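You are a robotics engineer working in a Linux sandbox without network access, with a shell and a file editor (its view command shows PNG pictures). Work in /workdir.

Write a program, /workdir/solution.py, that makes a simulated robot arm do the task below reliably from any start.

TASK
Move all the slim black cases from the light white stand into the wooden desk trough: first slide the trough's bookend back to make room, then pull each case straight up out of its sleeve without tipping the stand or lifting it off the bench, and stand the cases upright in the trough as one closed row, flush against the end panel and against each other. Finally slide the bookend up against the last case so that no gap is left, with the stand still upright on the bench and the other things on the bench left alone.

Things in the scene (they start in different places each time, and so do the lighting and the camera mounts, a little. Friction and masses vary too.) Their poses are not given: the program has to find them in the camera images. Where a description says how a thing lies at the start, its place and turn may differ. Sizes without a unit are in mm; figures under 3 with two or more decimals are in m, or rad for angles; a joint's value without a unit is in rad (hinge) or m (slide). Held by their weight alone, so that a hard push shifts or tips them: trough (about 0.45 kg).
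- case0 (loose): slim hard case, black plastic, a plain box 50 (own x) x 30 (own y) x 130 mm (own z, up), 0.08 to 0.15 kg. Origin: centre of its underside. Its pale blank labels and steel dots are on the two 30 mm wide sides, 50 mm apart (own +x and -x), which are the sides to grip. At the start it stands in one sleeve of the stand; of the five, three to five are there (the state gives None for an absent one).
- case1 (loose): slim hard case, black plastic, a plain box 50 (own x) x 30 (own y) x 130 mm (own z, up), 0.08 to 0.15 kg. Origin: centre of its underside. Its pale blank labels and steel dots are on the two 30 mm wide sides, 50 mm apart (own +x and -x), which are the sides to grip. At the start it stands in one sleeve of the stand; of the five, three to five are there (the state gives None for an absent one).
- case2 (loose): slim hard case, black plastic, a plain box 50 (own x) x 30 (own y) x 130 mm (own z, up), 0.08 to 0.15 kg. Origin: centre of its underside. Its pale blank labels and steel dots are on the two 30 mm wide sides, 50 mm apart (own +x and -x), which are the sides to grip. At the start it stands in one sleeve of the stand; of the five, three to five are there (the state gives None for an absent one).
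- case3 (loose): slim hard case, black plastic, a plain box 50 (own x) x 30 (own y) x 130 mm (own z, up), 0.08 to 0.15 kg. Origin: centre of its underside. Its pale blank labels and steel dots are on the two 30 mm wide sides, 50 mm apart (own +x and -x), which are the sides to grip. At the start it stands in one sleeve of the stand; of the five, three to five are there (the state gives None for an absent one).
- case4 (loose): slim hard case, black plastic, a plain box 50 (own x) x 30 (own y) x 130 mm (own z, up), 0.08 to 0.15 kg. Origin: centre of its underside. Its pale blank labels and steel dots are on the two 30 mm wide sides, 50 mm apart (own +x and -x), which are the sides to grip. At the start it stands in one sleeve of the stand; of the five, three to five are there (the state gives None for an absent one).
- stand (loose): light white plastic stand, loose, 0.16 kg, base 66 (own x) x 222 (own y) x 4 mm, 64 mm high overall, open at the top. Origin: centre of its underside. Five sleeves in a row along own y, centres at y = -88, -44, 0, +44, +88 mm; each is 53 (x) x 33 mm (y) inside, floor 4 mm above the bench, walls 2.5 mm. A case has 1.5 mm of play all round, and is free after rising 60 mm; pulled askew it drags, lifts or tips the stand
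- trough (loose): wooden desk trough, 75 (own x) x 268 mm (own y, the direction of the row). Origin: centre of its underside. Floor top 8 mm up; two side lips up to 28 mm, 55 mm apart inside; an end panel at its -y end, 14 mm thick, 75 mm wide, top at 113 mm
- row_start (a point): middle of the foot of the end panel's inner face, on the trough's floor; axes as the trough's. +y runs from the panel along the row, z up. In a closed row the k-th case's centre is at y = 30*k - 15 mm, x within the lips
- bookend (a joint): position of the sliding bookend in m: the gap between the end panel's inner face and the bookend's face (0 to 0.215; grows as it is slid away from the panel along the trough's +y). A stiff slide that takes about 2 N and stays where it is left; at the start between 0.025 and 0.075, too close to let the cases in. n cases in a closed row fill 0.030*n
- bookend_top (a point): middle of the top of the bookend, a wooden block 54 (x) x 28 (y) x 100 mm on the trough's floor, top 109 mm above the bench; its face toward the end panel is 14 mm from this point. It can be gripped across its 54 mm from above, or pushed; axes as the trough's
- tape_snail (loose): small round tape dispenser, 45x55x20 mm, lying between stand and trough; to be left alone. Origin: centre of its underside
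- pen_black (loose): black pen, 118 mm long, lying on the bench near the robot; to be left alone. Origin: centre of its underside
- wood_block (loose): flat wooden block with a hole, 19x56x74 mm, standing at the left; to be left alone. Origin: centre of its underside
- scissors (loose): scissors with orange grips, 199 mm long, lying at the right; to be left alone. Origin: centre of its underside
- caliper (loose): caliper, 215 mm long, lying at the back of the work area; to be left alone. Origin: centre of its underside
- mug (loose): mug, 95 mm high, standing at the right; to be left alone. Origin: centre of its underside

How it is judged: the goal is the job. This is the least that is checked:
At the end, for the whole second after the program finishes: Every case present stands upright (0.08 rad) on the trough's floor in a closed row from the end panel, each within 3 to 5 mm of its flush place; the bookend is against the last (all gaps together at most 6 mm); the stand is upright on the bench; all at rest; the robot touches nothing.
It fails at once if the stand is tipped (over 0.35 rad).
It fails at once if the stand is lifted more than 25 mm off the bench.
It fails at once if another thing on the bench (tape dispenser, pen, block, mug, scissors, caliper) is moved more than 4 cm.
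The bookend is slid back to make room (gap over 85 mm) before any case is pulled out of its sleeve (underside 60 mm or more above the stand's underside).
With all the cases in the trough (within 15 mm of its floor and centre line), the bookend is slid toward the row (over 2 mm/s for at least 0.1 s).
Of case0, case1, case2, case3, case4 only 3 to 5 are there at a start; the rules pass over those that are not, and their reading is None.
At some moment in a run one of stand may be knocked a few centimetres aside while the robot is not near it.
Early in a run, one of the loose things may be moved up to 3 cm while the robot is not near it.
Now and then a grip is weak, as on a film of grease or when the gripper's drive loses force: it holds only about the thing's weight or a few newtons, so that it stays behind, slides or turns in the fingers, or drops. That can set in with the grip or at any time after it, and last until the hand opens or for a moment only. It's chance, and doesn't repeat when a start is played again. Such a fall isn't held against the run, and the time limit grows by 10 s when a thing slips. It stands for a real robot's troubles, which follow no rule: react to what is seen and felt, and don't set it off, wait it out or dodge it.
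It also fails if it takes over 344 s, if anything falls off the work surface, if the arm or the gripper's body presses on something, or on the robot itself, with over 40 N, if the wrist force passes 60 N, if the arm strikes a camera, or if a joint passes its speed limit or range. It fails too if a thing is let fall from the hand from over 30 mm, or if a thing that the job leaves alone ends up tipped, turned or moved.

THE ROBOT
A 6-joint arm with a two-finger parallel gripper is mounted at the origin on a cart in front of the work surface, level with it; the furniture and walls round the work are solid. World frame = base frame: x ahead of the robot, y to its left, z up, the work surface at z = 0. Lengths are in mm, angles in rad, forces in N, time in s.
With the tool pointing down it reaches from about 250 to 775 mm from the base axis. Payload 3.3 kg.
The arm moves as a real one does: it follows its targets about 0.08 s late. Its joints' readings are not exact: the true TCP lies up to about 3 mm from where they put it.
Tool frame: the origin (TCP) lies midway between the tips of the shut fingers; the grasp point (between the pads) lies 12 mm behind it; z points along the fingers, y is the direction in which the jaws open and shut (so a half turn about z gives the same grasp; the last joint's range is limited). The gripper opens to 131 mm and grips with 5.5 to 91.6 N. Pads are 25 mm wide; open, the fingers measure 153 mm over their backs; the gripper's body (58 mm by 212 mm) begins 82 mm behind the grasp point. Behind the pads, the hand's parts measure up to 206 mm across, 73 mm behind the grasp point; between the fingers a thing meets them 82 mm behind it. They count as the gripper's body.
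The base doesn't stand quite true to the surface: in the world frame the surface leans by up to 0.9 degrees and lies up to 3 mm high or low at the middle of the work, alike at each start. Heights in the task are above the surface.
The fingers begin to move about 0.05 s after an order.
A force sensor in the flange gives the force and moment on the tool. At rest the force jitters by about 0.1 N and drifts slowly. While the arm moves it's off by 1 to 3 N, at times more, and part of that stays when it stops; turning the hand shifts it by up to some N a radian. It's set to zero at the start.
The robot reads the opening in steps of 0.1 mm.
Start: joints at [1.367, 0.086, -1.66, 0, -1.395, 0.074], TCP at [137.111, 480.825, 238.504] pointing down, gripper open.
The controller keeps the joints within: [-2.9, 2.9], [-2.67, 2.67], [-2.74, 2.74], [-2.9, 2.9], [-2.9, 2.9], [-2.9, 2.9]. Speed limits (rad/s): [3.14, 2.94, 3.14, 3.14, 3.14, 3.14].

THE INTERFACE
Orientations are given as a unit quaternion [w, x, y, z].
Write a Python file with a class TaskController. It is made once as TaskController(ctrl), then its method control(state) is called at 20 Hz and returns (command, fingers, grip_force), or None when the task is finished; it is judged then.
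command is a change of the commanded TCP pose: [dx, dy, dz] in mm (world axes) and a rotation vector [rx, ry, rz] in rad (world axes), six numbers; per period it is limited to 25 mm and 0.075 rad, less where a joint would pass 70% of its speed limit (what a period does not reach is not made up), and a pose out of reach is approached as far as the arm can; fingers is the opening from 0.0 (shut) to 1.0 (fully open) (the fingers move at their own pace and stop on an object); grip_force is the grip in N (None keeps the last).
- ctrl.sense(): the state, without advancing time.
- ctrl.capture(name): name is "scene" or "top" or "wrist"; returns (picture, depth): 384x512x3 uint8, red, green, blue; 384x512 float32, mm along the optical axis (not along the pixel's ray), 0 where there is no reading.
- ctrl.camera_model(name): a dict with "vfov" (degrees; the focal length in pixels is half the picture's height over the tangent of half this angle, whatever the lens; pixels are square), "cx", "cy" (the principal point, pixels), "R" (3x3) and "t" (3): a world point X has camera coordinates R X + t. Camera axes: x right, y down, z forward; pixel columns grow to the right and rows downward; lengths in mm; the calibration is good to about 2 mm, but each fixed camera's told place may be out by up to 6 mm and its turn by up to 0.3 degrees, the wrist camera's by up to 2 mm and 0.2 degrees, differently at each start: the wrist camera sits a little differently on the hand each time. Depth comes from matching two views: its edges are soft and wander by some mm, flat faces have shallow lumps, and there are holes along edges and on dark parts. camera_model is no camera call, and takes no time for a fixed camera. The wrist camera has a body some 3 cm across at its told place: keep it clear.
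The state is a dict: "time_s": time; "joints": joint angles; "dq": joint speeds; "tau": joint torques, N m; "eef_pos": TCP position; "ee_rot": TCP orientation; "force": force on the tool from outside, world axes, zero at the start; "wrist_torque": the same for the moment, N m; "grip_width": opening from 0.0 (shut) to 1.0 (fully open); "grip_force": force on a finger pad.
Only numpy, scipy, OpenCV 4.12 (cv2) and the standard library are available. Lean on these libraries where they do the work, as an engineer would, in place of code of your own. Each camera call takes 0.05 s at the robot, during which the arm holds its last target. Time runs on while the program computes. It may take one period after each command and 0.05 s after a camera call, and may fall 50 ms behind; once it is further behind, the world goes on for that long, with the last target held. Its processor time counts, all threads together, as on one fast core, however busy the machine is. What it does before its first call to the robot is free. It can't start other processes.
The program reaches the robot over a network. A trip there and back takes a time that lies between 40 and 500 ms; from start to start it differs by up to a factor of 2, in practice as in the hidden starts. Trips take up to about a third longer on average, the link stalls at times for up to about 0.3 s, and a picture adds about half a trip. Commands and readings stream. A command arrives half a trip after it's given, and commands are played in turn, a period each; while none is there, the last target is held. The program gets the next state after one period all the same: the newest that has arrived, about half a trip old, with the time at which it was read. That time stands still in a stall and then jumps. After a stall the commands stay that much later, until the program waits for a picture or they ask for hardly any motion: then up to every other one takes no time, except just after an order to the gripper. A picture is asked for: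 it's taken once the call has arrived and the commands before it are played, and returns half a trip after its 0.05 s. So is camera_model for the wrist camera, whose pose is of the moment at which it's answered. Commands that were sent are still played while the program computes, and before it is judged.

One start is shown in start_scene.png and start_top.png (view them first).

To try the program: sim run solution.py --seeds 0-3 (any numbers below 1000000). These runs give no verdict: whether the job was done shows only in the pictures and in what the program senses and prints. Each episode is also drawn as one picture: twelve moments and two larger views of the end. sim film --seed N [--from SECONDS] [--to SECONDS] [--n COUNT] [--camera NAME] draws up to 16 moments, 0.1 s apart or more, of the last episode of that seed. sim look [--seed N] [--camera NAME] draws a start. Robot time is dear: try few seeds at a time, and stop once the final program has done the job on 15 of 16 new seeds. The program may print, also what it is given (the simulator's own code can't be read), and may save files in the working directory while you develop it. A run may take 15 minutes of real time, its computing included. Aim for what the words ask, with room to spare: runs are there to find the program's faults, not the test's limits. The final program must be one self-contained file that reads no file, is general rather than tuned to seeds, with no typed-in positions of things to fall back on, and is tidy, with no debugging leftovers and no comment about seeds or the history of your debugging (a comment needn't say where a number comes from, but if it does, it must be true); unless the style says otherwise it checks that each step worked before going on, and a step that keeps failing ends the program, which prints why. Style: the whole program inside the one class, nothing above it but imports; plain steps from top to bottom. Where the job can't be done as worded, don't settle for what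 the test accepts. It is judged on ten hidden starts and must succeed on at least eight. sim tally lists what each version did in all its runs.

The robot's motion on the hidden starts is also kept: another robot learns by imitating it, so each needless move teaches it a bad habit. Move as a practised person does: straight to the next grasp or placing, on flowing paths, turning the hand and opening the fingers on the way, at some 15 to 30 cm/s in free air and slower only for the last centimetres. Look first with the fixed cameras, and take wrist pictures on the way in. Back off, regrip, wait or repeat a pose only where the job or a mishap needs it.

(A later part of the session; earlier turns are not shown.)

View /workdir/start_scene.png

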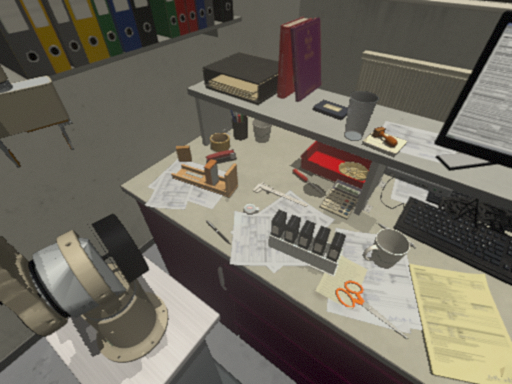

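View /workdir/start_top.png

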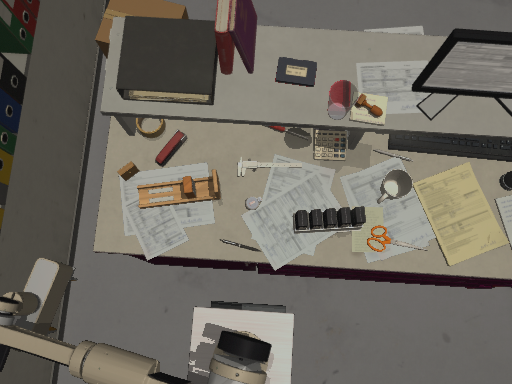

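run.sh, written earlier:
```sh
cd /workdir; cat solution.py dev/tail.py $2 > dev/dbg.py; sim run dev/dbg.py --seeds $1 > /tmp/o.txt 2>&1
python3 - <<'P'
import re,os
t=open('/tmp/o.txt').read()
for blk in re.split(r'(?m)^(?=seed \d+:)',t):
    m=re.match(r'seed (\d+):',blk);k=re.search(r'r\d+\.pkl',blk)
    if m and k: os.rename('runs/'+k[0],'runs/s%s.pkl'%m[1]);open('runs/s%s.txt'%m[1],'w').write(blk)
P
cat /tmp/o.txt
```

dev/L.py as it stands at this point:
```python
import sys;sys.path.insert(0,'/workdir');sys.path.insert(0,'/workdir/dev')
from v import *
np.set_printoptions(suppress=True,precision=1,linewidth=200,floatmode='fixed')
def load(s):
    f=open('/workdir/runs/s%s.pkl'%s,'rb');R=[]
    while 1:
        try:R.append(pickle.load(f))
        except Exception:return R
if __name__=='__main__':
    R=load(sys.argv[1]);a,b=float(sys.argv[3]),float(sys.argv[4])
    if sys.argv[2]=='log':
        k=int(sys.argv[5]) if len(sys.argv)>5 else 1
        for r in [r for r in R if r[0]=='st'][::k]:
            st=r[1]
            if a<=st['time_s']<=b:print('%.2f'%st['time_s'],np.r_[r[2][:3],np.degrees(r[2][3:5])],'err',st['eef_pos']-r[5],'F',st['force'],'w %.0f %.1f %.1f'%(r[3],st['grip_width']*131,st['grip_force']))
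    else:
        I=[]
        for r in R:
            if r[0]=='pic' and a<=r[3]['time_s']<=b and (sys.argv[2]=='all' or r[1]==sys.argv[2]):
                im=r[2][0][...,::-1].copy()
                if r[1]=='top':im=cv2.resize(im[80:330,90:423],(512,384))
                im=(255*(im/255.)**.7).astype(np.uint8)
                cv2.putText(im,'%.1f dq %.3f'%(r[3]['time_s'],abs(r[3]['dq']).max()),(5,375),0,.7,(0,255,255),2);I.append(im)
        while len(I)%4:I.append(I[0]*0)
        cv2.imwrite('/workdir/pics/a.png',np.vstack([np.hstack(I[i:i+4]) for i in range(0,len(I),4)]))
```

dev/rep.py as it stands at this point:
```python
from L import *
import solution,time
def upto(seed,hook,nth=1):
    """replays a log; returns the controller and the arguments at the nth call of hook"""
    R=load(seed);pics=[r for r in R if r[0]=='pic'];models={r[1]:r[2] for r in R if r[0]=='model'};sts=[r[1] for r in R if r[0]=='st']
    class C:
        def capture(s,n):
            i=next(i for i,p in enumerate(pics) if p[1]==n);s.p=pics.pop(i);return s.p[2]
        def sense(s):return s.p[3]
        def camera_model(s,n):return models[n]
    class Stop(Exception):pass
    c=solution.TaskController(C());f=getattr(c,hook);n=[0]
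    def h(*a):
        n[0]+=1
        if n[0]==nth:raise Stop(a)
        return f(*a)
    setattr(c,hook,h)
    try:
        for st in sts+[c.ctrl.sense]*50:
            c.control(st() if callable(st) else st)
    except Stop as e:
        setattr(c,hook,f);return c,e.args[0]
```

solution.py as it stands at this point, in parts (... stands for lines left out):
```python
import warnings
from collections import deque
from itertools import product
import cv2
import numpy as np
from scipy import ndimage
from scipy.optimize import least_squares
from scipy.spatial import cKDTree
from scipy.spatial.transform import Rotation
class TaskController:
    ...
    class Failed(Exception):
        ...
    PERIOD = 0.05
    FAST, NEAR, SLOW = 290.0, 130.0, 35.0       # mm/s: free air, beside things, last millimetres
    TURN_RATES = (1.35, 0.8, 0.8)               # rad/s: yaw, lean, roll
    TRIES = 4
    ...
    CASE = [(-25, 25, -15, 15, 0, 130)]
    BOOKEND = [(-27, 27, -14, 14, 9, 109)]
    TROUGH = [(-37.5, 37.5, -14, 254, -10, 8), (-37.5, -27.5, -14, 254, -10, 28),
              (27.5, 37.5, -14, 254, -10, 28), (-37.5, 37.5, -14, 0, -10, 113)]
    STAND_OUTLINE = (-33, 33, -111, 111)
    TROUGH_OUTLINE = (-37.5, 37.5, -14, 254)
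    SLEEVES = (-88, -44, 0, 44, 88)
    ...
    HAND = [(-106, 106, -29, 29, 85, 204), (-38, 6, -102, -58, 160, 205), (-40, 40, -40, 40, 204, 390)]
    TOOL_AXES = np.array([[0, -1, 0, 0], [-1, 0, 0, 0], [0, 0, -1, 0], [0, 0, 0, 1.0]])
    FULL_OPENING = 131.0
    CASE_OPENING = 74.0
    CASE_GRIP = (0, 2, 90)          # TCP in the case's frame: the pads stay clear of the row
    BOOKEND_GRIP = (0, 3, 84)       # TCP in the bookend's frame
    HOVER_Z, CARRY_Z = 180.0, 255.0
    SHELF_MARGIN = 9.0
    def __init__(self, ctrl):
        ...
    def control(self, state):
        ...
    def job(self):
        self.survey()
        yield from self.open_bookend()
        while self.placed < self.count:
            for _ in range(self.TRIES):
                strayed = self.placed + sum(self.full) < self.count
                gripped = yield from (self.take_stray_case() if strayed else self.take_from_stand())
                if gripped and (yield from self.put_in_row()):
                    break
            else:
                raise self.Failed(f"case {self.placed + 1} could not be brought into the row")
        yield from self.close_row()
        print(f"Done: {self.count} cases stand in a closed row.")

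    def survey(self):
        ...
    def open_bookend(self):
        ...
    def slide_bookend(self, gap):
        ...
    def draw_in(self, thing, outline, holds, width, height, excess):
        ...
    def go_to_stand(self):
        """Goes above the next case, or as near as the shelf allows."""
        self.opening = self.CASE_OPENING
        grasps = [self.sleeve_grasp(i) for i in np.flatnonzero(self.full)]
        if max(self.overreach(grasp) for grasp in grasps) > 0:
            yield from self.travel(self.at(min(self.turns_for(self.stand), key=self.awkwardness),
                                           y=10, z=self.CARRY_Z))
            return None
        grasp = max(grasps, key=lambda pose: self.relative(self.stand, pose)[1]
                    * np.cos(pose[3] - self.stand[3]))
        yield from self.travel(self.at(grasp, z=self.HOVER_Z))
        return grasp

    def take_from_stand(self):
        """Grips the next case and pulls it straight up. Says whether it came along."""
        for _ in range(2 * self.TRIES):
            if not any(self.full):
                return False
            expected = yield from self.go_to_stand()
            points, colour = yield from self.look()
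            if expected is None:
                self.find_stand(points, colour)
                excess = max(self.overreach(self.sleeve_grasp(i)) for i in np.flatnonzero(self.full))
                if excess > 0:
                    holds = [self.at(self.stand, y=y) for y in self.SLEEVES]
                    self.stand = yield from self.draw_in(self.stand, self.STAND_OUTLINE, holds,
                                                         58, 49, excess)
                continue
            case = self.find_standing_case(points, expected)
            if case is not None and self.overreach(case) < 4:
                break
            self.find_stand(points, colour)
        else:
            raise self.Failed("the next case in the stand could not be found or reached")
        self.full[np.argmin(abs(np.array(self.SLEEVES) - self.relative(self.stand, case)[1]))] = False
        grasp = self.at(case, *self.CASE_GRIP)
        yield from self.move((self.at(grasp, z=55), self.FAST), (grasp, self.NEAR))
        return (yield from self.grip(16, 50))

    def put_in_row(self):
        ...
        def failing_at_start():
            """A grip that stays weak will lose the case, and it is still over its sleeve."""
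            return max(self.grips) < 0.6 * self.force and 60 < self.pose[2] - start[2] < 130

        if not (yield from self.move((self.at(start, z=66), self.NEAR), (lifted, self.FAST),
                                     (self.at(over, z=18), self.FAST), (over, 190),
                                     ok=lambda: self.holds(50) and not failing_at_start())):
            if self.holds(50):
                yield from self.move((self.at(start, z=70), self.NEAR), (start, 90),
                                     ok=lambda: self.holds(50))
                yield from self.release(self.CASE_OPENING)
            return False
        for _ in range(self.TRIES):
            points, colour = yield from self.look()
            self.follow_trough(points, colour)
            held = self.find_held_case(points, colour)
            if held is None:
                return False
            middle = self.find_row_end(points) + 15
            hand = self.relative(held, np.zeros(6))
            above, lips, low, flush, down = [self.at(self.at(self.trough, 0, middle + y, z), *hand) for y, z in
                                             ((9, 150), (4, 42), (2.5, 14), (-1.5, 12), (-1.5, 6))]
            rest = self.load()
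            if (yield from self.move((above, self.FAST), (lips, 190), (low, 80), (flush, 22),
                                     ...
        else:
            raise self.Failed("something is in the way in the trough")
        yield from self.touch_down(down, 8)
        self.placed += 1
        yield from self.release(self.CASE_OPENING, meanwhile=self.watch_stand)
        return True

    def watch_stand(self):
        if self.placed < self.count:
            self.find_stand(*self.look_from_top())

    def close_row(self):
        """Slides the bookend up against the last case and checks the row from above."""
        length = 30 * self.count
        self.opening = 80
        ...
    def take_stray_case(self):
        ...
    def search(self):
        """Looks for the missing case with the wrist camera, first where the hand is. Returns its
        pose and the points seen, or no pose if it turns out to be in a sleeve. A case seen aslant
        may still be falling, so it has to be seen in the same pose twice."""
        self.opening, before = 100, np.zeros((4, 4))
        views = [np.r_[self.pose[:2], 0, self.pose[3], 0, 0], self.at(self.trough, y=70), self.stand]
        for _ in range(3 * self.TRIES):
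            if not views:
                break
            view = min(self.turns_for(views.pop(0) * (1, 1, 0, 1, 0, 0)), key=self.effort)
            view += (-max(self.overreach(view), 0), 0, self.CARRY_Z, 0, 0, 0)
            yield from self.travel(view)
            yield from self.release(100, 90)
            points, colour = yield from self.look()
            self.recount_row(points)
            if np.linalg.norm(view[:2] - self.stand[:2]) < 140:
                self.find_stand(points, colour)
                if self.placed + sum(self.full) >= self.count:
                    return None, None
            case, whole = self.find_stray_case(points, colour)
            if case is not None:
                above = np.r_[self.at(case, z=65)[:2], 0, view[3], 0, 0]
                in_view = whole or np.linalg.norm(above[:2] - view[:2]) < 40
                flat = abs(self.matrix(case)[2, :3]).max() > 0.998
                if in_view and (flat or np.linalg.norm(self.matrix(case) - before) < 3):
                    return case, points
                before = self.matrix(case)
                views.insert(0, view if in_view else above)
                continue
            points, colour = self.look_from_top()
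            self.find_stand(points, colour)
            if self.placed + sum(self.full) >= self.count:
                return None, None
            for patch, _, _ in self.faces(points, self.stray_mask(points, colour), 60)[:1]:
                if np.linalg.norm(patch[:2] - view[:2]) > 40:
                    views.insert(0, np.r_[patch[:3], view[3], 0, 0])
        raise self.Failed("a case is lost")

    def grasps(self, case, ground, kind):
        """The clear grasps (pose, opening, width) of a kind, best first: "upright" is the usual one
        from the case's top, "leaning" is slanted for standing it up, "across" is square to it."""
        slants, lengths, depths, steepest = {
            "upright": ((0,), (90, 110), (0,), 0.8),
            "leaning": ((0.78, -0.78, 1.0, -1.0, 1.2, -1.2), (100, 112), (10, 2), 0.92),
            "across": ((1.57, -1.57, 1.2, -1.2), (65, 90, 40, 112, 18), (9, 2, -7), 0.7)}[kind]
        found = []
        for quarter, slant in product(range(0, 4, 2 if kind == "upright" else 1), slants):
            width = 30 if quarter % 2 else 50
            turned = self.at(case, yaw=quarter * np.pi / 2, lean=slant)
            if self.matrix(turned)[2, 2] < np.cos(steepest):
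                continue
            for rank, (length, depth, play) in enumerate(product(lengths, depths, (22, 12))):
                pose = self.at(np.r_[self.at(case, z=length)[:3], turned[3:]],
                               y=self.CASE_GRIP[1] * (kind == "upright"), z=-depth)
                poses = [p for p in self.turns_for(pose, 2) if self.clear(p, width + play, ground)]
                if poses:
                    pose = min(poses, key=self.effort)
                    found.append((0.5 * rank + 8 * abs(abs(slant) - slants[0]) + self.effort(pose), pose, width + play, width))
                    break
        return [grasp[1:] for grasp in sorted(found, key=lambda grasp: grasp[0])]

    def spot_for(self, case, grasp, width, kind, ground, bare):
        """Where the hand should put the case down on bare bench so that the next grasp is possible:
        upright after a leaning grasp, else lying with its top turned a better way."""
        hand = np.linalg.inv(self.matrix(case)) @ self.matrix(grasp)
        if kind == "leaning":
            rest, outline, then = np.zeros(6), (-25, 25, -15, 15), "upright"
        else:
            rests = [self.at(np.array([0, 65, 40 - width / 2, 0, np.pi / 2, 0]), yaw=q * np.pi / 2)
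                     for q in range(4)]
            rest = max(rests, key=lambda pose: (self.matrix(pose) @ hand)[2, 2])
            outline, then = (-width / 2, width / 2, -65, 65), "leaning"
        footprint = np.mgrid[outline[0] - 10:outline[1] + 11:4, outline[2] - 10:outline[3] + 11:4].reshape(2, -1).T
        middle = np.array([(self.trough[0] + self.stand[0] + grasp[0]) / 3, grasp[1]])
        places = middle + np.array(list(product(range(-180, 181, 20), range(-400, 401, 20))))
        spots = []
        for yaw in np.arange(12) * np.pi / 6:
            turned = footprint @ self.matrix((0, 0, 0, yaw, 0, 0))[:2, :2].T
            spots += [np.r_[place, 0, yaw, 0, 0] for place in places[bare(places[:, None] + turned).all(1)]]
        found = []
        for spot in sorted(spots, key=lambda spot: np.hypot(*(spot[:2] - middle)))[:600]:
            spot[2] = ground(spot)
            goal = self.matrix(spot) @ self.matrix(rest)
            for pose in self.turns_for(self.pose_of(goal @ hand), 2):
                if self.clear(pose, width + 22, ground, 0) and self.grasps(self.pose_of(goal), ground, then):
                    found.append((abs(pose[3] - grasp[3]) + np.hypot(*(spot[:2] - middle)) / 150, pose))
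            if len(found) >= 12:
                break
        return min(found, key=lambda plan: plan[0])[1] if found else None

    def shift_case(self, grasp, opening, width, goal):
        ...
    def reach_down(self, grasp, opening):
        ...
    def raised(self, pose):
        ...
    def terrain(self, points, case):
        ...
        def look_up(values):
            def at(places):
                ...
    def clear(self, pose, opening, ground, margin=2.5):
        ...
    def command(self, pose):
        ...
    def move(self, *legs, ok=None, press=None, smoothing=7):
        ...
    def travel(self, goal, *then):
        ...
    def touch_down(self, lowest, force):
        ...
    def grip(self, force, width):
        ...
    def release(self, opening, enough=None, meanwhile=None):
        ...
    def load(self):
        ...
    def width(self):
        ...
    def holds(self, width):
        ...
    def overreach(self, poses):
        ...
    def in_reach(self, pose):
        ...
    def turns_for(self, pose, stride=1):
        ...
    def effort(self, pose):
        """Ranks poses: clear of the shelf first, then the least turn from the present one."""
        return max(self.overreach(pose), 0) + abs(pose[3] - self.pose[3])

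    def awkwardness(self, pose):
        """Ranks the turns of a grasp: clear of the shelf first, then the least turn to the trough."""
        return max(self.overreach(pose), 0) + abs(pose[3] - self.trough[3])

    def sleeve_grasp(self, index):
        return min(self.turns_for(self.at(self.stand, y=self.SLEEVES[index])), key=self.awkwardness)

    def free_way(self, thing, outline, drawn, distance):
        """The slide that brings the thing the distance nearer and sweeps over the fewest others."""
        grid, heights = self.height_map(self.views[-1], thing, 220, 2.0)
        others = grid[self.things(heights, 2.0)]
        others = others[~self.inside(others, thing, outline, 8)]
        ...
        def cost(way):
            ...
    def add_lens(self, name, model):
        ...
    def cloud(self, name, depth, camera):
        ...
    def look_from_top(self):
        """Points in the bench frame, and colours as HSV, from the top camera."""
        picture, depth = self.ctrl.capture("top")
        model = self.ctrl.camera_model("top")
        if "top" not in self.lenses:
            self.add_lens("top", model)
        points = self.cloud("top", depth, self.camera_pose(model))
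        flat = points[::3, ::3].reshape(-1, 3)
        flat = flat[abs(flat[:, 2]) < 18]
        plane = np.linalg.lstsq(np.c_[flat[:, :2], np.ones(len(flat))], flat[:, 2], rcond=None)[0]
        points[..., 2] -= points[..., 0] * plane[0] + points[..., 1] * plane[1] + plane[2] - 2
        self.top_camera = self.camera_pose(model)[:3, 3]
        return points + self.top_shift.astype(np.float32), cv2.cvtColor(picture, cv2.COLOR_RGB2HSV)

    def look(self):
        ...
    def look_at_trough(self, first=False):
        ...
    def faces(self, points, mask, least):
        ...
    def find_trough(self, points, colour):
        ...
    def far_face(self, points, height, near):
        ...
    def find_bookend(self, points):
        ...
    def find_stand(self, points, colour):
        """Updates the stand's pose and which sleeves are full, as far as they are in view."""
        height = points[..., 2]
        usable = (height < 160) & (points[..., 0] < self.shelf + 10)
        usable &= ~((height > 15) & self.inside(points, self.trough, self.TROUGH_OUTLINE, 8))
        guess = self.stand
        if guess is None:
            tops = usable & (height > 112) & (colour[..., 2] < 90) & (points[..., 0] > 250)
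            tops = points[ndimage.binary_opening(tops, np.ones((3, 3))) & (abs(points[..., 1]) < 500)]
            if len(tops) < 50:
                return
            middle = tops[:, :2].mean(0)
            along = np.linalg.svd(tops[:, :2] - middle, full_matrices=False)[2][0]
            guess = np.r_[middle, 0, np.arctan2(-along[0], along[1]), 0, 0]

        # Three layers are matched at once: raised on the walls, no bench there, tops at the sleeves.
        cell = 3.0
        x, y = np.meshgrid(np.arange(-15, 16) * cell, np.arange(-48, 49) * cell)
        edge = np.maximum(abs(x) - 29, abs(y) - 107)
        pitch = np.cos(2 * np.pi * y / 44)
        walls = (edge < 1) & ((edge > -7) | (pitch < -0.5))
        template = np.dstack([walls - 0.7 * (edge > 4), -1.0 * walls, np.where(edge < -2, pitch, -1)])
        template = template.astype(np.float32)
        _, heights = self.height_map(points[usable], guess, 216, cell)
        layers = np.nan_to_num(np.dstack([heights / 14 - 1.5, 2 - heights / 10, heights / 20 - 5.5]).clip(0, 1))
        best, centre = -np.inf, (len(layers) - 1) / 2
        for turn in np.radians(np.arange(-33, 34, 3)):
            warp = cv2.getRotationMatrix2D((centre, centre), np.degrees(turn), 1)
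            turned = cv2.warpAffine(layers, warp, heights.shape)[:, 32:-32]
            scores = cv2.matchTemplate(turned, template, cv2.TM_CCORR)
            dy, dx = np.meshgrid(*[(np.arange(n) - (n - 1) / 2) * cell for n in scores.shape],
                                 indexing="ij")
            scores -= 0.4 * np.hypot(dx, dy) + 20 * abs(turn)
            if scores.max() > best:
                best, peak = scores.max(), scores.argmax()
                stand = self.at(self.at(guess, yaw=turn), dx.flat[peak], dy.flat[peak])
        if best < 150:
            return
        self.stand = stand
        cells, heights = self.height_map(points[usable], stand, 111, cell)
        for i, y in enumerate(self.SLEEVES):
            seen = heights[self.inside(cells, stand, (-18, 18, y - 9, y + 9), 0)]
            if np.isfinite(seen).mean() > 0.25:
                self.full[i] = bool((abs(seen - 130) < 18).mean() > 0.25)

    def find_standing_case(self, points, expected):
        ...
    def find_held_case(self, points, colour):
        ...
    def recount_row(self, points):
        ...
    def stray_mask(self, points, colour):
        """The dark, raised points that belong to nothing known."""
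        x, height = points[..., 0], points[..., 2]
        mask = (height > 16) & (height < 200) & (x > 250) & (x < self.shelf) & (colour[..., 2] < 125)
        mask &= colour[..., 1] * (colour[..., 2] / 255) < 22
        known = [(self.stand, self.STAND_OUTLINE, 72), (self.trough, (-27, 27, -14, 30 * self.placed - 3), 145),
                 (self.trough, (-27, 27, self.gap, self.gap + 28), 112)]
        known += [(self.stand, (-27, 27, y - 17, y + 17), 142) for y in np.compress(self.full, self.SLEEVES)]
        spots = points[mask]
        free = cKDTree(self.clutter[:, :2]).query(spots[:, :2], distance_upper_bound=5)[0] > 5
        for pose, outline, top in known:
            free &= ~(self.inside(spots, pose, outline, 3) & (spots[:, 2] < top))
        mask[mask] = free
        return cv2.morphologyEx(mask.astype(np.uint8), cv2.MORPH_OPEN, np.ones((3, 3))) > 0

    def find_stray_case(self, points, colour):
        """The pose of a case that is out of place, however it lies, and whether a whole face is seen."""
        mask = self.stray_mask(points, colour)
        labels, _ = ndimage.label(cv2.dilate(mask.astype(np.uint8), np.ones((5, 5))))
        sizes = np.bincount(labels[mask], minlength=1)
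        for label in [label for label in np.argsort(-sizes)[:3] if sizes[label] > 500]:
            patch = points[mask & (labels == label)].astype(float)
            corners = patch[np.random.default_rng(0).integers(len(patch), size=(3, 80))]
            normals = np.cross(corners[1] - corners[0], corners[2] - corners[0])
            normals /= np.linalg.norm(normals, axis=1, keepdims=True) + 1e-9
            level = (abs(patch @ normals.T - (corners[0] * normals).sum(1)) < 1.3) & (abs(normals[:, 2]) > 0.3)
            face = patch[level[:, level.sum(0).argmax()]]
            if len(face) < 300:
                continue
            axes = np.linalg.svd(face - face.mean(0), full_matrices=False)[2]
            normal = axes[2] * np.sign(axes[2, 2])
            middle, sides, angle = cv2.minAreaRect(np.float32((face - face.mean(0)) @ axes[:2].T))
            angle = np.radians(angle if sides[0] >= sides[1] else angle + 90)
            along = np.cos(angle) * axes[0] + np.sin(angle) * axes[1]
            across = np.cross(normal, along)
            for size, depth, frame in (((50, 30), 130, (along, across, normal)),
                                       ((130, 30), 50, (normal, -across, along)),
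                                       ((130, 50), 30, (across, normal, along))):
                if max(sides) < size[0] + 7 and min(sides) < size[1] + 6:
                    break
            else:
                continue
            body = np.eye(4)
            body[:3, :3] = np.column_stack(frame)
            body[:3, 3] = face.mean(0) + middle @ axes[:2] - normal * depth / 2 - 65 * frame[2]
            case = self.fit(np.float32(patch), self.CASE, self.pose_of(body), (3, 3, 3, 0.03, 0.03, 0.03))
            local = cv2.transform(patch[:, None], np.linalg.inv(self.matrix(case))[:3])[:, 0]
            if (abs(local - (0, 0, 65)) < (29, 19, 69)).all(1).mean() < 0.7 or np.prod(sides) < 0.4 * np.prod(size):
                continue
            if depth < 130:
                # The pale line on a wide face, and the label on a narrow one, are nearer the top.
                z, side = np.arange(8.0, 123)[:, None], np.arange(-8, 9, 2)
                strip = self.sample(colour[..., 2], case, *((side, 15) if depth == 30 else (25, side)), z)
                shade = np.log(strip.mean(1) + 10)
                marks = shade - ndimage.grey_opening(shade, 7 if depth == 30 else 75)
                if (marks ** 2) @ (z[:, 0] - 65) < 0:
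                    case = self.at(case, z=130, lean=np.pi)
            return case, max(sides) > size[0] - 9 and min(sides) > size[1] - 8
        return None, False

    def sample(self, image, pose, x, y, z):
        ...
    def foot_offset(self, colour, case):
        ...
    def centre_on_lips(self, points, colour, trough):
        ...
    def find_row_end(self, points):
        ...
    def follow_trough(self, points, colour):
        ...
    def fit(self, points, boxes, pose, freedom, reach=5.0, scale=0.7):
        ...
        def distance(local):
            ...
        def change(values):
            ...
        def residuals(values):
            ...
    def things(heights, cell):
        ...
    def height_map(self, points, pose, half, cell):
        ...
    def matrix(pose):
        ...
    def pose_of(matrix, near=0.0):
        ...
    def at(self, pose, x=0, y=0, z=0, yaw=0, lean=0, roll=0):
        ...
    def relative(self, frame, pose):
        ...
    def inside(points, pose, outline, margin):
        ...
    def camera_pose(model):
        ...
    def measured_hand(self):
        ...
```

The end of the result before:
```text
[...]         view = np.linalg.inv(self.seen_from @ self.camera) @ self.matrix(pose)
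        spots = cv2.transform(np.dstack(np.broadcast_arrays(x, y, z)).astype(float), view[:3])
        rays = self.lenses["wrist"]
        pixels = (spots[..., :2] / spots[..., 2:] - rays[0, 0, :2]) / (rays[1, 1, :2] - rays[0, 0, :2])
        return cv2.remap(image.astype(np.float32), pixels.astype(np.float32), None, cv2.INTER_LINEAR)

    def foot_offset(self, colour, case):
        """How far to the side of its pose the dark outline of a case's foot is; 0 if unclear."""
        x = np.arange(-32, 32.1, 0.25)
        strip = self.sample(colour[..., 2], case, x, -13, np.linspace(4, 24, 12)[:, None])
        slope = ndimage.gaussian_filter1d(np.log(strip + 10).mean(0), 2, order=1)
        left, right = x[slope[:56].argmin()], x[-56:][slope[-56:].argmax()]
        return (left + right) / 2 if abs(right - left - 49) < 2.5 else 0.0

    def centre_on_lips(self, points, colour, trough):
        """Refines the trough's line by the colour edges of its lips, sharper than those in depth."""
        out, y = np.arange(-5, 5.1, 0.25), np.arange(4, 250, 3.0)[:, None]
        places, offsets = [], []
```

```bash
cd /workdir && sed -n 900,1030p solution.py; awk 'length>110{print FILENAME": "FNR": "length}' solution.py; cat dev/run.sh dev/ed.py; sim tally; python3 -m pyflakes solution.py
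```

```text
        places, offsets = [], []
        for side in (-1, 1):
            strip = self.sample(colour[..., 1], trough, side * (37 + out), y, 26.5)
            slope = ndimage.gaussian_filter1d(strip, 3, axis=1, order=1)
            height = self.sample(points[..., 2], trough, side * 32.5, y, 28)[:, 0] - trough[2]
            clear = (abs(height - 27) < 6) & (slope.min(1) < -2.5)
            places += list(y[clear, 0])
            offsets += list(side * out[slope.argmin(1)[clear]])
        if len(places) < 8:
            return trough
        places, offsets = np.array(places), np.array(offsets)
        shift, turn = least_squares(lambda v: np.r_[v[0] - v[1] * places / 100 - offsets, 0.5 * v[1]],
                                    (np.median(offsets), 0), loss="cauchy", f_scale=0.5).x
        return self.at(trough, x=shift, yaw=turn / 100)

    def find_row_end(self, points):
        """Where the last placed case's free face is along the trough."""
        end = self.far_face(points, 138, 30 * self.placed) if self.placed else 0.0
        if end is None:
            raise self.Failed("the end of the row is not where it was left")
        return end

    def follow_trough(self, points, colour):
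        """Corrects the trough's pose from a view of the row. Behind a long row the panel is not seen."""
        trough = self.fit(points, self.TROUGH, self.trough, (3, 3 * (self.placed < 3), 3, 0, 0, 0), reach=8)
        self.trough = self.centre_on_lips(points, colour, trough)

    def fit(self, points, boxes, pose, freedom, reach=5.0, scale=0.7):
        """Fits a shape to the points within reach of it. freedom says how far each of the pose's
        six numbers may be expected to be off, in its own axes; 0 holds it."""
        boxes, freedom = np.array(boxes, float), np.array(freedom, float)
        middles, halves = (boxes[:, 1::2] + boxes[:, ::2]) / 2, (boxes[:, 1::2] - boxes[:, ::2]) / 2
        free = freedom > 0
        rounding = 2.5

        def distance(local):
            beyond = abs(local - middles[:, None]) - (halves[:, None] - rounding)
            x, y, z = np.moveaxis(beyond, -1, 0)
            outside = np.sqrt(np.maximum(x, 0) ** 2 + np.maximum(y, 0) ** 2 + np.maximum(z, 0) ** 2)
            return (outside + np.minimum(np.maximum(x, np.maximum(y, z)), 0)).min(0) - rounding

        def change(values):
            full = np.zeros(6)
            full[free] = values * freedom[free]
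            return full

        def residuals(values):
            moved = self.matrix(change(values))
            return np.r_[distance((local - moved[:3, 3]) @ moved[:3, :3]), values]

        local = cv2.transform(points.reshape(-1, 1, 3), np.linalg.inv(self.matrix(pose))[:3])[:, 0]
        low, high = boxes[:, ::2].min(0) - reach, boxes[:, 1::2].max(0) + reach
        low[2] = max(low[2], 5 if boxes[:, 4].min() < 0 else low[2])
        local = local[cv2.inRange(local[:, None], low, high)[:, 0] > 0]
        sample = local[np.random.default_rng(0).permutation(len(local))[:2500]]
        values = np.zeros(free.sum())
        for limit in (reach, reach / 2):
            local = sample
            local = sample[abs(residuals(values)[:len(sample)]) < limit]
            if len(local) >= 50:
                values = least_squares(residuals, values, loss="soft_l1", f_scale=scale,
                                       ftol=1e-4, max_nfev=10).x
        return self.at(pose, *change(values))

    @staticmethod
    def things(heights, cell):
        """Where something lies on the bench: tall, or low but narrow, unlike the curled papers."""
        known = np.where(heights > -12, heights, np.float32(99))
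        around = cv2.morphologyEx(known, cv2.MORPH_OPEN, np.ones((int(30 / cell) | 1,) * 2))
        marked = ((heights - around > 2.8) | (heights > 15)).astype(np.uint8)
        return cv2.morphologyEx(marked, cv2.MORPH_OPEN, np.ones((2, 2))) > 0

    def height_map(self, points, pose, half, cell):
        """A square grid about the pose: its cells' places and the highest point in each, or NaN."""
        steps = int(round(half / cell))
        frame = self.matrix(pose * (1, 1, 0, 1, 0, 0))
        local = cv2.transform(points.reshape(-1, 1, 3), np.linalg.inv(frame)[:3])[:, 0]
        limit = np.array([steps * cell, steps * cell, 160.0])
        local = local[cv2.inRange(local[:, None], -limit, limit)[:, 0] > 0]
        column, row = (np.rint(local[:, :2] / cell).astype(int) + steps).T
        heights = np.full((2 * steps + 1,) * 2, -np.inf, np.float32)
        np.maximum.at(heights, (row, column), local[:, 2])
        heights = np.where(np.isinf(heights), cv2.dilate(heights, np.ones((2, 2))), heights)
        heights[heights < -1e3] = np.nan
        x, y = np.meshgrid(*[np.arange(-steps, steps + 1) * cell] * 2)
        return cv2.transform(np.dstack([x, y, 0 * x]), frame[:3]), heights

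    # ------------------------------------------------------------------ frames

    @staticmethod
    def matrix(pose):
        result = np.eye(4)
        result[:3, :3] = Rotation.from_euler("ZXY", pose[3:]).as_matrix()
        result[:3, 3] = pose[:3]
        return result

    @staticmethod
    def pose_of(matrix, near=0.0):
        """The pose of a matrix, with its yaw within a half turn of near."""
        yaw, lean, roll = Rotation.from_matrix(matrix[:3, :3]).as_euler("ZXY")
        return np.r_[matrix[:3, 3], near + (yaw - near + np.pi) % (2 * np.pi) - np.pi, lean, roll]

    def at(self, pose, x=0, y=0, z=0, yaw=0, lean=0, roll=0):
        """A pose given in the axes of another."""
        return self.pose_of(self.matrix(pose) @ self.matrix((x, y, z, yaw, lean, roll)), pose[3] + yaw)

    def relative(self, frame, pose):
        return self.pose_of(np.linalg.inv(self.matrix(frame)) @ self.matrix(pose))

    @staticmethod
    def inside(points, pose, outline, margin):
        """Which points lie over the rectangle (x0, x1, y0, y1) of the pose."""
        dx, dy = points[..., 0] - float(pose[0]), points[..., 1] - float(pose[1])
        cos, sin = float(np.cos(pose[3])), float(np.sin(pose[3]))
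        x, y = cos * dx + sin * dy, cos * dy - sin * dx
        return ((x > outline[0] - margin) & (x < outline[1] + margin)
                & (y > outline[2] - margin) & (y < outline[3] + margin))

    @staticmethod
    def camera_pose(model):
        result = np.eye(4)
        result[:3, :3] = model["R"].T
        result[:3, 3] = -model["R"].T @ model["t"]
        return result

    def measured_hand(self):
        """The hand's frame in the world, as the joints have it."""
        tool = np.eye(4)
        tool[:3, :3] = Rotation.from_quat(self.state["ee_rot"], scalar_first=True).as_matrix()
        tool[:3, 3] = self.state["eef_pos"]
        return tool @ self.TOOL_AXES
solution.py: 245: 111
solution.py: 364: 127
solution.py: 379: 115
solution.py: 765: 112
solution.py: 826: 112
solution.py: 846: 111
solution.py: 868: 116
cd /workdir; cat solution.py dev/tail.py $2 > dev/dbg.py; sim run dev/dbg.py --seeds $1 > /tmp/o.txt 2>&1
python3 - <<'P'
import re,os
t=open('/tmp/o.txt').read()
for blk in re.split(r'(?m)^(?=seed \d+:)',t):
    m=re.match(r'seed (\d+):',blk);k=re.search(r'r\d+\.pkl',blk)
    if m and k: os.rename('runs/'+k[0],'runs/s%s.pkl'%m[1]);open('runs/s%s.txt'%m[1],'w').write(blk)
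P
cat /tmp/o.txt
s=open('/workdir/solution.py').read()
def sub(a,b):
    global s
    assert s.count(a)==1,(s.count(a),a)
    s=s.replace(a,b)
def block(a,b,new):
    global s
    i=s.index(a);j=s.index(b,i);s=s[:i]+new+s[j:]
def save(): open('/workdir/solution.py','w').write(s)
version 1, dev/grab.py: 6 runs, on seeds 0-5; peak wrist force 0 N, highest fall 0 mm, largest shift of a thing to be left alone 0 mm
version 2, dev/grab.py: 24 runs, on seeds 6-29; peak wrist force 0 N, highest fall 0 mm, largest shift of a thing to be left alone 0 mm
version 3, dev/probe.py: 1 runs, on seeds 1; peak wrist force 5 N, highest fall 4 mm, largest shift of a thing to be left alone 0 mm
version 4, dev/dbg.py: 1 runs, on seeds 1; peak wrist force 16 N, highest fall 0 mm, largest shift of a thing to be left alone 0 mm
version 5, dev/dbg.py: 2 runs, on seeds 9,26; peak wrist force 36 N, highest fall 0 mm, largest shift of a thing to be left alone 0 mm
version 6, dev/dbg.py: 6 runs, on seeds 2-7; peak wrist force 33 N, highest fall 0 mm, largest shift of a thing to be left alone 0 mm
version 7, dev/dbg.py: 1 runs, on seeds 7; peak wrist force 15 N, highest fall 104 mm, largest shift of a thing to be left alone 0 mm
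version 8, dev/dbg.py: 1 runs, on seeds 7; peak wrist force 20 N, highest fall 117 mm, largest shift of a thing to be left alone 0 mm
version 9, dev/dbg.py: 6 runs, on seeds 10-11,13-16; peak wrist force 21 N, highest fall 665 mm, largest shift of a thing to be left alone 13 mm
version 10, dev/dbg.py: 3 runs, on seeds 14-16; peak wrist force 35 N, highest fall 706 mm, largest shift of a thing to be left alone 71 mm
version 11, dev/dbg.py: 3 runs, on seeds 17-19; peak wrist force 24 N, highest fall 1210 mm, largest shift of a thing to be left alone 8 mm
version 12, dev/dbg.py: 8 runs, on seeds 100-107; peak wrist force 19 N, highest fall 0 mm, largest shift of a thing to be left alone 0 mm
The program as it stands hasn't run.
```

```bash
cd /workdir/dev && cat > /tmp/e.py <<'P'
import sys; sys.path.insert(0,'/workdir/dev')
from ed import *
import ed
sub('''        self.top_camera = self.camera_pose(model)[:3, 3]
''','')
sub('''            yield from self.travel(self.at(min(self.turns_for(self.stand), key=self.awkwardness),
                                           y=10, z=self.CARRY_Z))
''','''            view = self.best_turn(self.stand, self.awkwardness)
            yield from self.travel(self.at(view, y=10, z=self.CARRY_Z))
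''')
sub('''        grasps = [self.sleeve_grasp(i) for i in np.flatnonzero(self.full)]
        if max(self.overreach(grasp) for grasp in grasps) > 0:
''','''        grasps = self.sleeve_grasps()
        if max(map(self.overreach, grasps)) > 0:
''')
sub('''                excess = max(self.overreach(self.sleeve_grasp(i)) for i in np.flatnonzero(self.full))
''','''                excess = max(map(self.overreach, self.sleeve_grasps()), default=0)
''')
sub('''            view = min(self.turns_for(views.pop(0) * (1, 1, 0, 1, 0, 0)), key=self.effort)
''','''            view = self.best_turn(views.pop(0) * (1, 1, 0, 1, 0, 0), self.effort)
''')
sub('''    def sleeve_grasp(self, index):
        return min(self.turns_for(self.at(self.stand, y=self.SLEEVES[index])), key=self.awkwardness)
''','''    def best_turn(self, pose, rank):
        poses = self.turns_for(pose)
        if not poses:
            raise self.Failed(f"the place at x = {pose[0]:.0f}, y = {pose[1]:.0f} is out of reach")
        return min(poses, key=rank)

    def sleeve_grasps(self):
        """The full sleeves' poses, each turned the way the hand is to grip there."""
        return [self.best_turn(self.at(self.stand, y=y), self.awkwardness)
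                for y in np.compress(self.full, self.SLEEVES)]
''')
sub('''            above, lips, low, flush, down = [self.at(self.at(self.trough, 0, middle + y, z), *hand) for y, z in
                                             ((9, 150), (4, 42), (2.5, 14), (-1.5, 12), (-1.5, 6))]
''','''            above, lips, low, flush, down = [
                self.at(self.at(self.trough, 0, middle + y, z), *hand)
                for y, z in ((9, 150), (4, 42), (2.5, 14), (-1.5, 12), (-1.5, 6))]
''')
sub('''                    found.append((0.5 * rank + 8 * abs(abs(slant) - slants[0]) + self.effort(pose), pose, width + play, width))
''','''                    cost = 0.5 * rank + 8 * abs(abs(slant) - slants[0]) + self.effort(pose)
                    found.append((cost, pose, width + play, width))
''')
sub('''        footprint = np.mgrid[outline[0] - 10:outline[1] + 11:4, outline[2] - 10:outline[3] + 11:4].reshape(2, -1).T
''','''        x0, x1, y0, y1 = outline
        footprint = np.mgrid[x0 - 10:x1 + 11:4, y0 - 10:y1 + 11:4].reshape(2, -1).T
''')
sub('''        layers = np.nan_to_num(np.dstack([heights / 14 - 1.5, 2 - heights / 10, heights / 20 - 5.5]).clip(0, 1))
''','''        layers = np.dstack([heights / 14 - 1.5, 2 - heights / 10, heights / 20 - 5.5])
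        layers = np.nan_to_num(layers.clip(0, 1))
''')
sub('''        known = [(self.stand, self.STAND_OUTLINE, 72), (self.trough, (-27, 27, -14, 30 * self.placed - 3), 145),
''','''        known = [(self.stand, self.STAND_OUTLINE, 72),
                 (self.trough, (-27, 27, -14, 30 * self.placed - 3), 145),
''')
sub('''            level = (abs(patch @ normals.T - (corners[0] * normals).sum(1)) < 1.3) & (abs(normals[:, 2]) > 0.3)
''','''            level = abs(patch @ normals.T - (corners[0] * normals).sum(1)) < 1.3
            level &= abs(normals[:, 2]) > 0.3
''')
sub('''            if (abs(local - (0, 0, 65)) < (29, 19, 69)).all(1).mean() < 0.7 or np.prod(sides) < 0.4 * np.prod(size):
''','''            explained = (abs(local - (0, 0, 65)) < (29, 19, 69)).all(1).mean()
            if explained < 0.7 or np.prod(sides) < 0.4 * np.prod(size):
''')
sub('''    def watch_stand(self):
''','''    def watch_stand(self):
        """Keeps track of the stand, which is loose, while the hand is away from it."""
''')
save()
P
python3 /tmp/e.py; cd ..; grep -n "top_camera\|sleeve_grasp\b" solution.py dev/*.py | grep -v dbg; cat dev/tail.py dev/drop.py; python3 -c "import solution"
```

```text

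import pickle, time, os, traceback
np.set_printoptions(suppress=True,precision=2,linewidth=200)
Base=TaskController
class Spy:
    def __init__(s,c,o): s.c=c;s.o=o
    def sense(s): return s.c.sense()
    def camera_model(s,n):
        m=s.c.camera_model(n); s.o.dump(('model',n,m)); return m
    def capture(s,n):
        r=s.c.capture(n); s.o.dump(('pic',n,r,s.c.sense(),s.o.bench.copy(),getattr(s.o,'camera',None))); return r
class TaskController(Base):
    def __init__(s,c):
        s.name='r%d.pkl'%(time.time()*1e6%1e11); s.f=open('/workdir/runs/'+s.name,'wb'); print('LOG',s.name)
        Base.__init__(s,Spy(c,s)); s.weak=False
    def dump(s,x): pickle.dump(x,s.f); s.f.flush()
    def say(s,*a): print('%.2f'%s.state['time_s'],*a)
    def control(s,st):
        try: r=Base.control(s,st)
        except Exception: print(traceback.format_exc()); return None
        s.dump(('st',st,s.pose.copy(),s.opening,s.force,s.target[:3,3].copy()))
        return r
def wrap(n,show):
    f=getattr(Base,n,None)
    if f is None: return
    import inspect
    if inspect.isgeneratorfunction(f):
        def g(s,*a,**k):
            s.say('>',n); s.dump(('mark',n)); r=yield from f(s,*a,**k)
            if show: s.say('<',n,show(s,r))
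            return r
    else:
        def g(s,*a,**k):
            t=time.process_time(); r=f(s,*a,**k); s.say(' ',n,show(s,r),'[%.0fms]'%((time.process_time()-t)*1e3)); return r
    setattr(TaskController,n,g)
D=lambda p: None if p is None else np.r_[p[:3],np.degrees(p[3:])]
wrap('look_at_trough',lambda s,r:'%s gap %.2f shelf %.0f shift %s lean %s'%(D(s.trough),s.gap,s.shelf,s.top_shift[:2],np.degrees(s.bench[:2,2])))
wrap('draw_in',lambda s,r:D(r))
wrap('slide_bookend',None);wrap('recover',None);wrap('rescue',lambda s,r:r);wrap('set_upright',lambda s,r:r)
wrap('find_stand',lambda s,r:'%s %s'%(D(s.stand),np.array(s.full)*1))
wrap('find_standing_case',lambda s,r:D(r));wrap('find_held_case',lambda s,r:D(r))
wrap('find_row_end',lambda s,r:'%s trough %s'%(np.round(r,2) if r is not None else r,D(s.trough)))
wrap('find_bookend',lambda s,r:'%.2f'%s.gap)
wrap('find_stray_case',lambda s,r:(D(r[0]),r[1]));wrap('spot_for',lambda s,r:D(r));wrap('shift_case',None);wrap('reach_down',lambda s,r:D(s.pose));wrap('search',None)
_c=TaskController.control
def control(s,st):
    w=st['grip_width']*131; closed=s.opening==0
    if not closed: s.had=False
    if closed and 20<w<62 and abs(w-getattr(s,'lw',0))<.6: s.had=True
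    s.lw=w
    weak=closed and getattr(s,'had',False) and st['grip_force']<0.65*s.force
    if weak!=s.weak: s.weak=weak; print('%.2f'%st['time_s'],'WEAK' if weak else 'weak over','%.1f N w %.1f z %.0f'%(st['grip_force'],w,st['eef_pos'][2]))
    return _c(s,st)
TaskController.control=control

_c2=TaskController.control
def control2(s,st):
    r=_c2(s,st)
    if r is None: return r
    if not hasattr(s,'drop'):
        import random
        s.rng=random.Random(int(abs(s.stand[0]*100))+SALT); s.drop=s.rng.uniform(*FRAC); s.which=s.rng.choice(WHICH); s.dropped=None; s.n=0
    carrying=s.opening==0 and s.force==16 and s.holds(50) and s.placed==s.which
    if s.dropped is None and carrying:
        s.n+=1
        if s.n>=s.drop: s.dropped=st['time_s']; print('%.2f FORCED DROP'%st['time_s'],s.pose)
    if s.dropped is not None and st['time_s']<s.dropped+0.3 and s.opening==0: return r[0],53.5/131,r[2]
    return r
TaskController.control=control2
_c3=TaskController.control
def control3(s,st):
    r=_c3(s,st)
    if getattr(s,'dropped',None) and s.placed>s.which and s.pose[2]>160: print('RECOVERED'); return None
    return r
TaskController.control=control3
```

```bash
cd /workdir; head -8 runs/s100.txt | cut -c1-400; tail -4 runs/s100.txt | cut -c1-400; grep -l WEAK runs/*.txt; (cat dev/drop.py; echo 'SALT=1;FRAC=(8,42);WHICH=[0,0,1]') > /tmp/x.py; bash dev/run.sh 17 /tmp/x.py | cut -c1-200 | tail -60
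```

```text
seed 100: ran (47.83 s, 0.24 s of it while the program computed)
  peaks (forces smoothed over 0.04 s; joint_speed as a share of its limit): {'wrist_N': 16.61, 'joint_speed': 0.32}
  printed:
    LOG r24764676880.pkl
    0.00   find_stand [480.78  98.91   0.   101.56   0.     0.  ] [1 0 1 1 0] [48ms]
    0.00 > look_at_trough
    3.91   find_bookend 38.88 [4ms]
    3.91 < look_at_trough [ 472.27 -312.99   -0.    -21.86    0.     -0.  ] gap 38.88 shelf 670 shift [-0.03  9.27] lean [-0.34 -0.04]
    45.29 > look_at_trough
    46.47   find_bookend 89.54 [0ms]
    46.47 < look_at_trough [ 472.63 -311.81   -0.35  -21.84    0.      0.  ] gap 89.54 shelf 670 shift [-0.03  9.27] lean [-0.34 -0.04]
    Done: 3 cases stand in a closed row.
runs/s10.txt
runs/s105.txt
runs/s11.txt
runs/s13.txt
runs/s14.txt
runs/s15.txt
runs/s16.txt
runs/s17.txt
runs/s18.txt
runs/s19.txt
runs/s3.txt
runs/s5.txt
runs/s7.txt
seed 17: ran (56.34 s, 1.66 s of it while the program computed)
  peaks (forces smoothed over 0.04 s; joint_speed as a share of its limit): {'wrist_N': 24.62, 'joint_speed': 0.41}
  printed:
    LOG r25016395278.pkl
    0.00   find_stand [ 448.4   230.83    0.   -164.73    0.      0.  ] [1 1 1 1 1] [59ms]
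    0.00 > look_at_trough
    3.89   find_bookend 54.17 [0ms]
    3.89 < look_at_trough [ 437.52 -397.74   -0.     -6.98    0.     -0.  ] gap 54.17 shelf 670 shift [ 2.03 -4.26] lean [-0.3  -0.17]
    3.89 > slide_bookend
    10.10   find_standing_case [430.   308.82  -2.27  16.5    0.     0.  ] [12ms]
    15.48   find_held_case [  0.51  -1.52 -90.39   0.     0.3    0.06] [16ms]
    15.48   find_row_end 0.0 trough [ 440.07 -395.69   -0.54   -7.12    0.      0.  ] [0ms]
    17.63   find_stand [ 450.43  226.57    0.   -164.73    0.      0.  ] [0 1 1 1 1] [68ms]
    21.12   find_standing_case [442.01 266.54  -1.86  15.44   0.     0.  ] [12ms]
    23.93 FORCED DROP [442.82 123.8  262.97   0.18   0.     0.  ]
    24.12 WEAK 0.0 N w 51.8 z 268
    24.62 > search
    24.68 weak over 0.0 N w 2.6 z 271
    25.48   find_stray_case (array([ 486.49,  -20.94,   11.6 , -192.91,  -89.62,   25.12]), True) [24ms]
    25.48   spot_for [425.65 -72.19   2.53 -60.     0.05   0.  ] [1147ms]
    25.48 > shift_case
    25.48 > reach_down
    29.00 < reach_down [446.43 -72.2    2.99 -38.03  -0.3   -0.16]
    33.90 > search
    35.55   find_stray_case (array([ 478.99,  -37.33,   12.02, -173.9 ,  -89.83,   65.76]), True) [24ms]
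    35.55   spot_for [428.04 -88.98  95.87   0.   -57.3   -0.  ] [116ms]
    35.55 > shift_case
    35.55 > reach_down
    38.25 < reach_down [393.62 -87.3   10.46 -59.56  32.63  -0.18]
    45.25 > search
    47.54   find_stray_case (array([ 429.14,  -87.4 ,   -3.34, -179.58,    0.49,   -0.39]), True) [16ms]
    47.54 > reach_down
    49.27 < reach_down [429.73 -84.64  86.64   0.42  -0.49   0.39]
    52.08   find_held_case [  0.28  -3.09 -89.35   0.     0.15  -0.12] [12ms]
    52.08   find_row_end 30.11 trough [ 440.02 -395.68   -0.66   -6.81    0.      0.  ] [4ms]
    54.23   find_stand [ 453.32  227.36    0.   -164.73    0.      0.  ] [0 0 1 1 1] [64ms]
    RECOVERED
seed 17 drawn, picture: /workdir/pics/film_63_17.png
1 run
```

```bash
cd /workdir/dev && cat > /tmp/e.py <<'P'
import sys; sys.path.insert(0,'/workdir/dev')
from ed import *
sub('''                if gripped and (yield from self.put_in_row()):
                    break
''','''                if gripped and (yield from self.put_in_row()):
                    break
                print(f"The grip on case {self.placed + 1} did not hold.")
''')
sub('''            middle = self.find_row_end(points) + 15
''','''            if np.linalg.norm(held[:3] + self.CASE_GRIP) > 4:
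                print(f"Case {self.placed + 1} has slid in the fingers, which is allowed for.")
            middle = self.find_row_end(points) + 15
''')
save()
P
python3 /tmp/e.py; cd ..; sim run solution.py --seeds 200-203
```

```text
seed 200: ran (57.63 s, 0.38 s of it while the program computed)
  peaks (forces smoothed over 0.04 s; joint_speed as a share of its limit): {'wrist_N': 18.27, 'joint_speed': 0.34}
  printed:
    Done: 4 cases stand in a closed row.
seed 201: ran (59.2 s, 0.32 s of it while the program computed)
  peaks (forces smoothed over 0.04 s; joint_speed as a share of its limit): {'wrist_N': 19.08, 'joint_speed': 0.26}
  printed:
    Done: 5 cases stand in a closed row.
seed 202: ran (63.98 s, 0.42 s of it while the program computed)
  peaks (forces smoothed over 0.04 s; joint_speed as a share of its limit): {'wrist_N': 16.69, 'joint_speed': 0.3}
  printed:
    Done: 5 cases stand in a closed row.
seed 203: ran (39.58 s, 0.23 s of it while the program computed)
  peaks (forces smoothed over 0.04 s; joint_speed as a share of its limit): {'wrist_N': 17.41, 'joint_speed': 0.38}
  printed:
    Done: 3 cases stand in a closed row.
seed 200 drawn, picture: /workdir/pics/film_67_200.png
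seed 201 drawn, picture: /workdir/pics/film_67_201.png
seed 202 drawn, picture: /workdir/pics/film_67_202.png
seed 203 drawn, picture: /workdir/pics/film_67_203.png
4 run
```

View /workdir/pics/film_67_200.png

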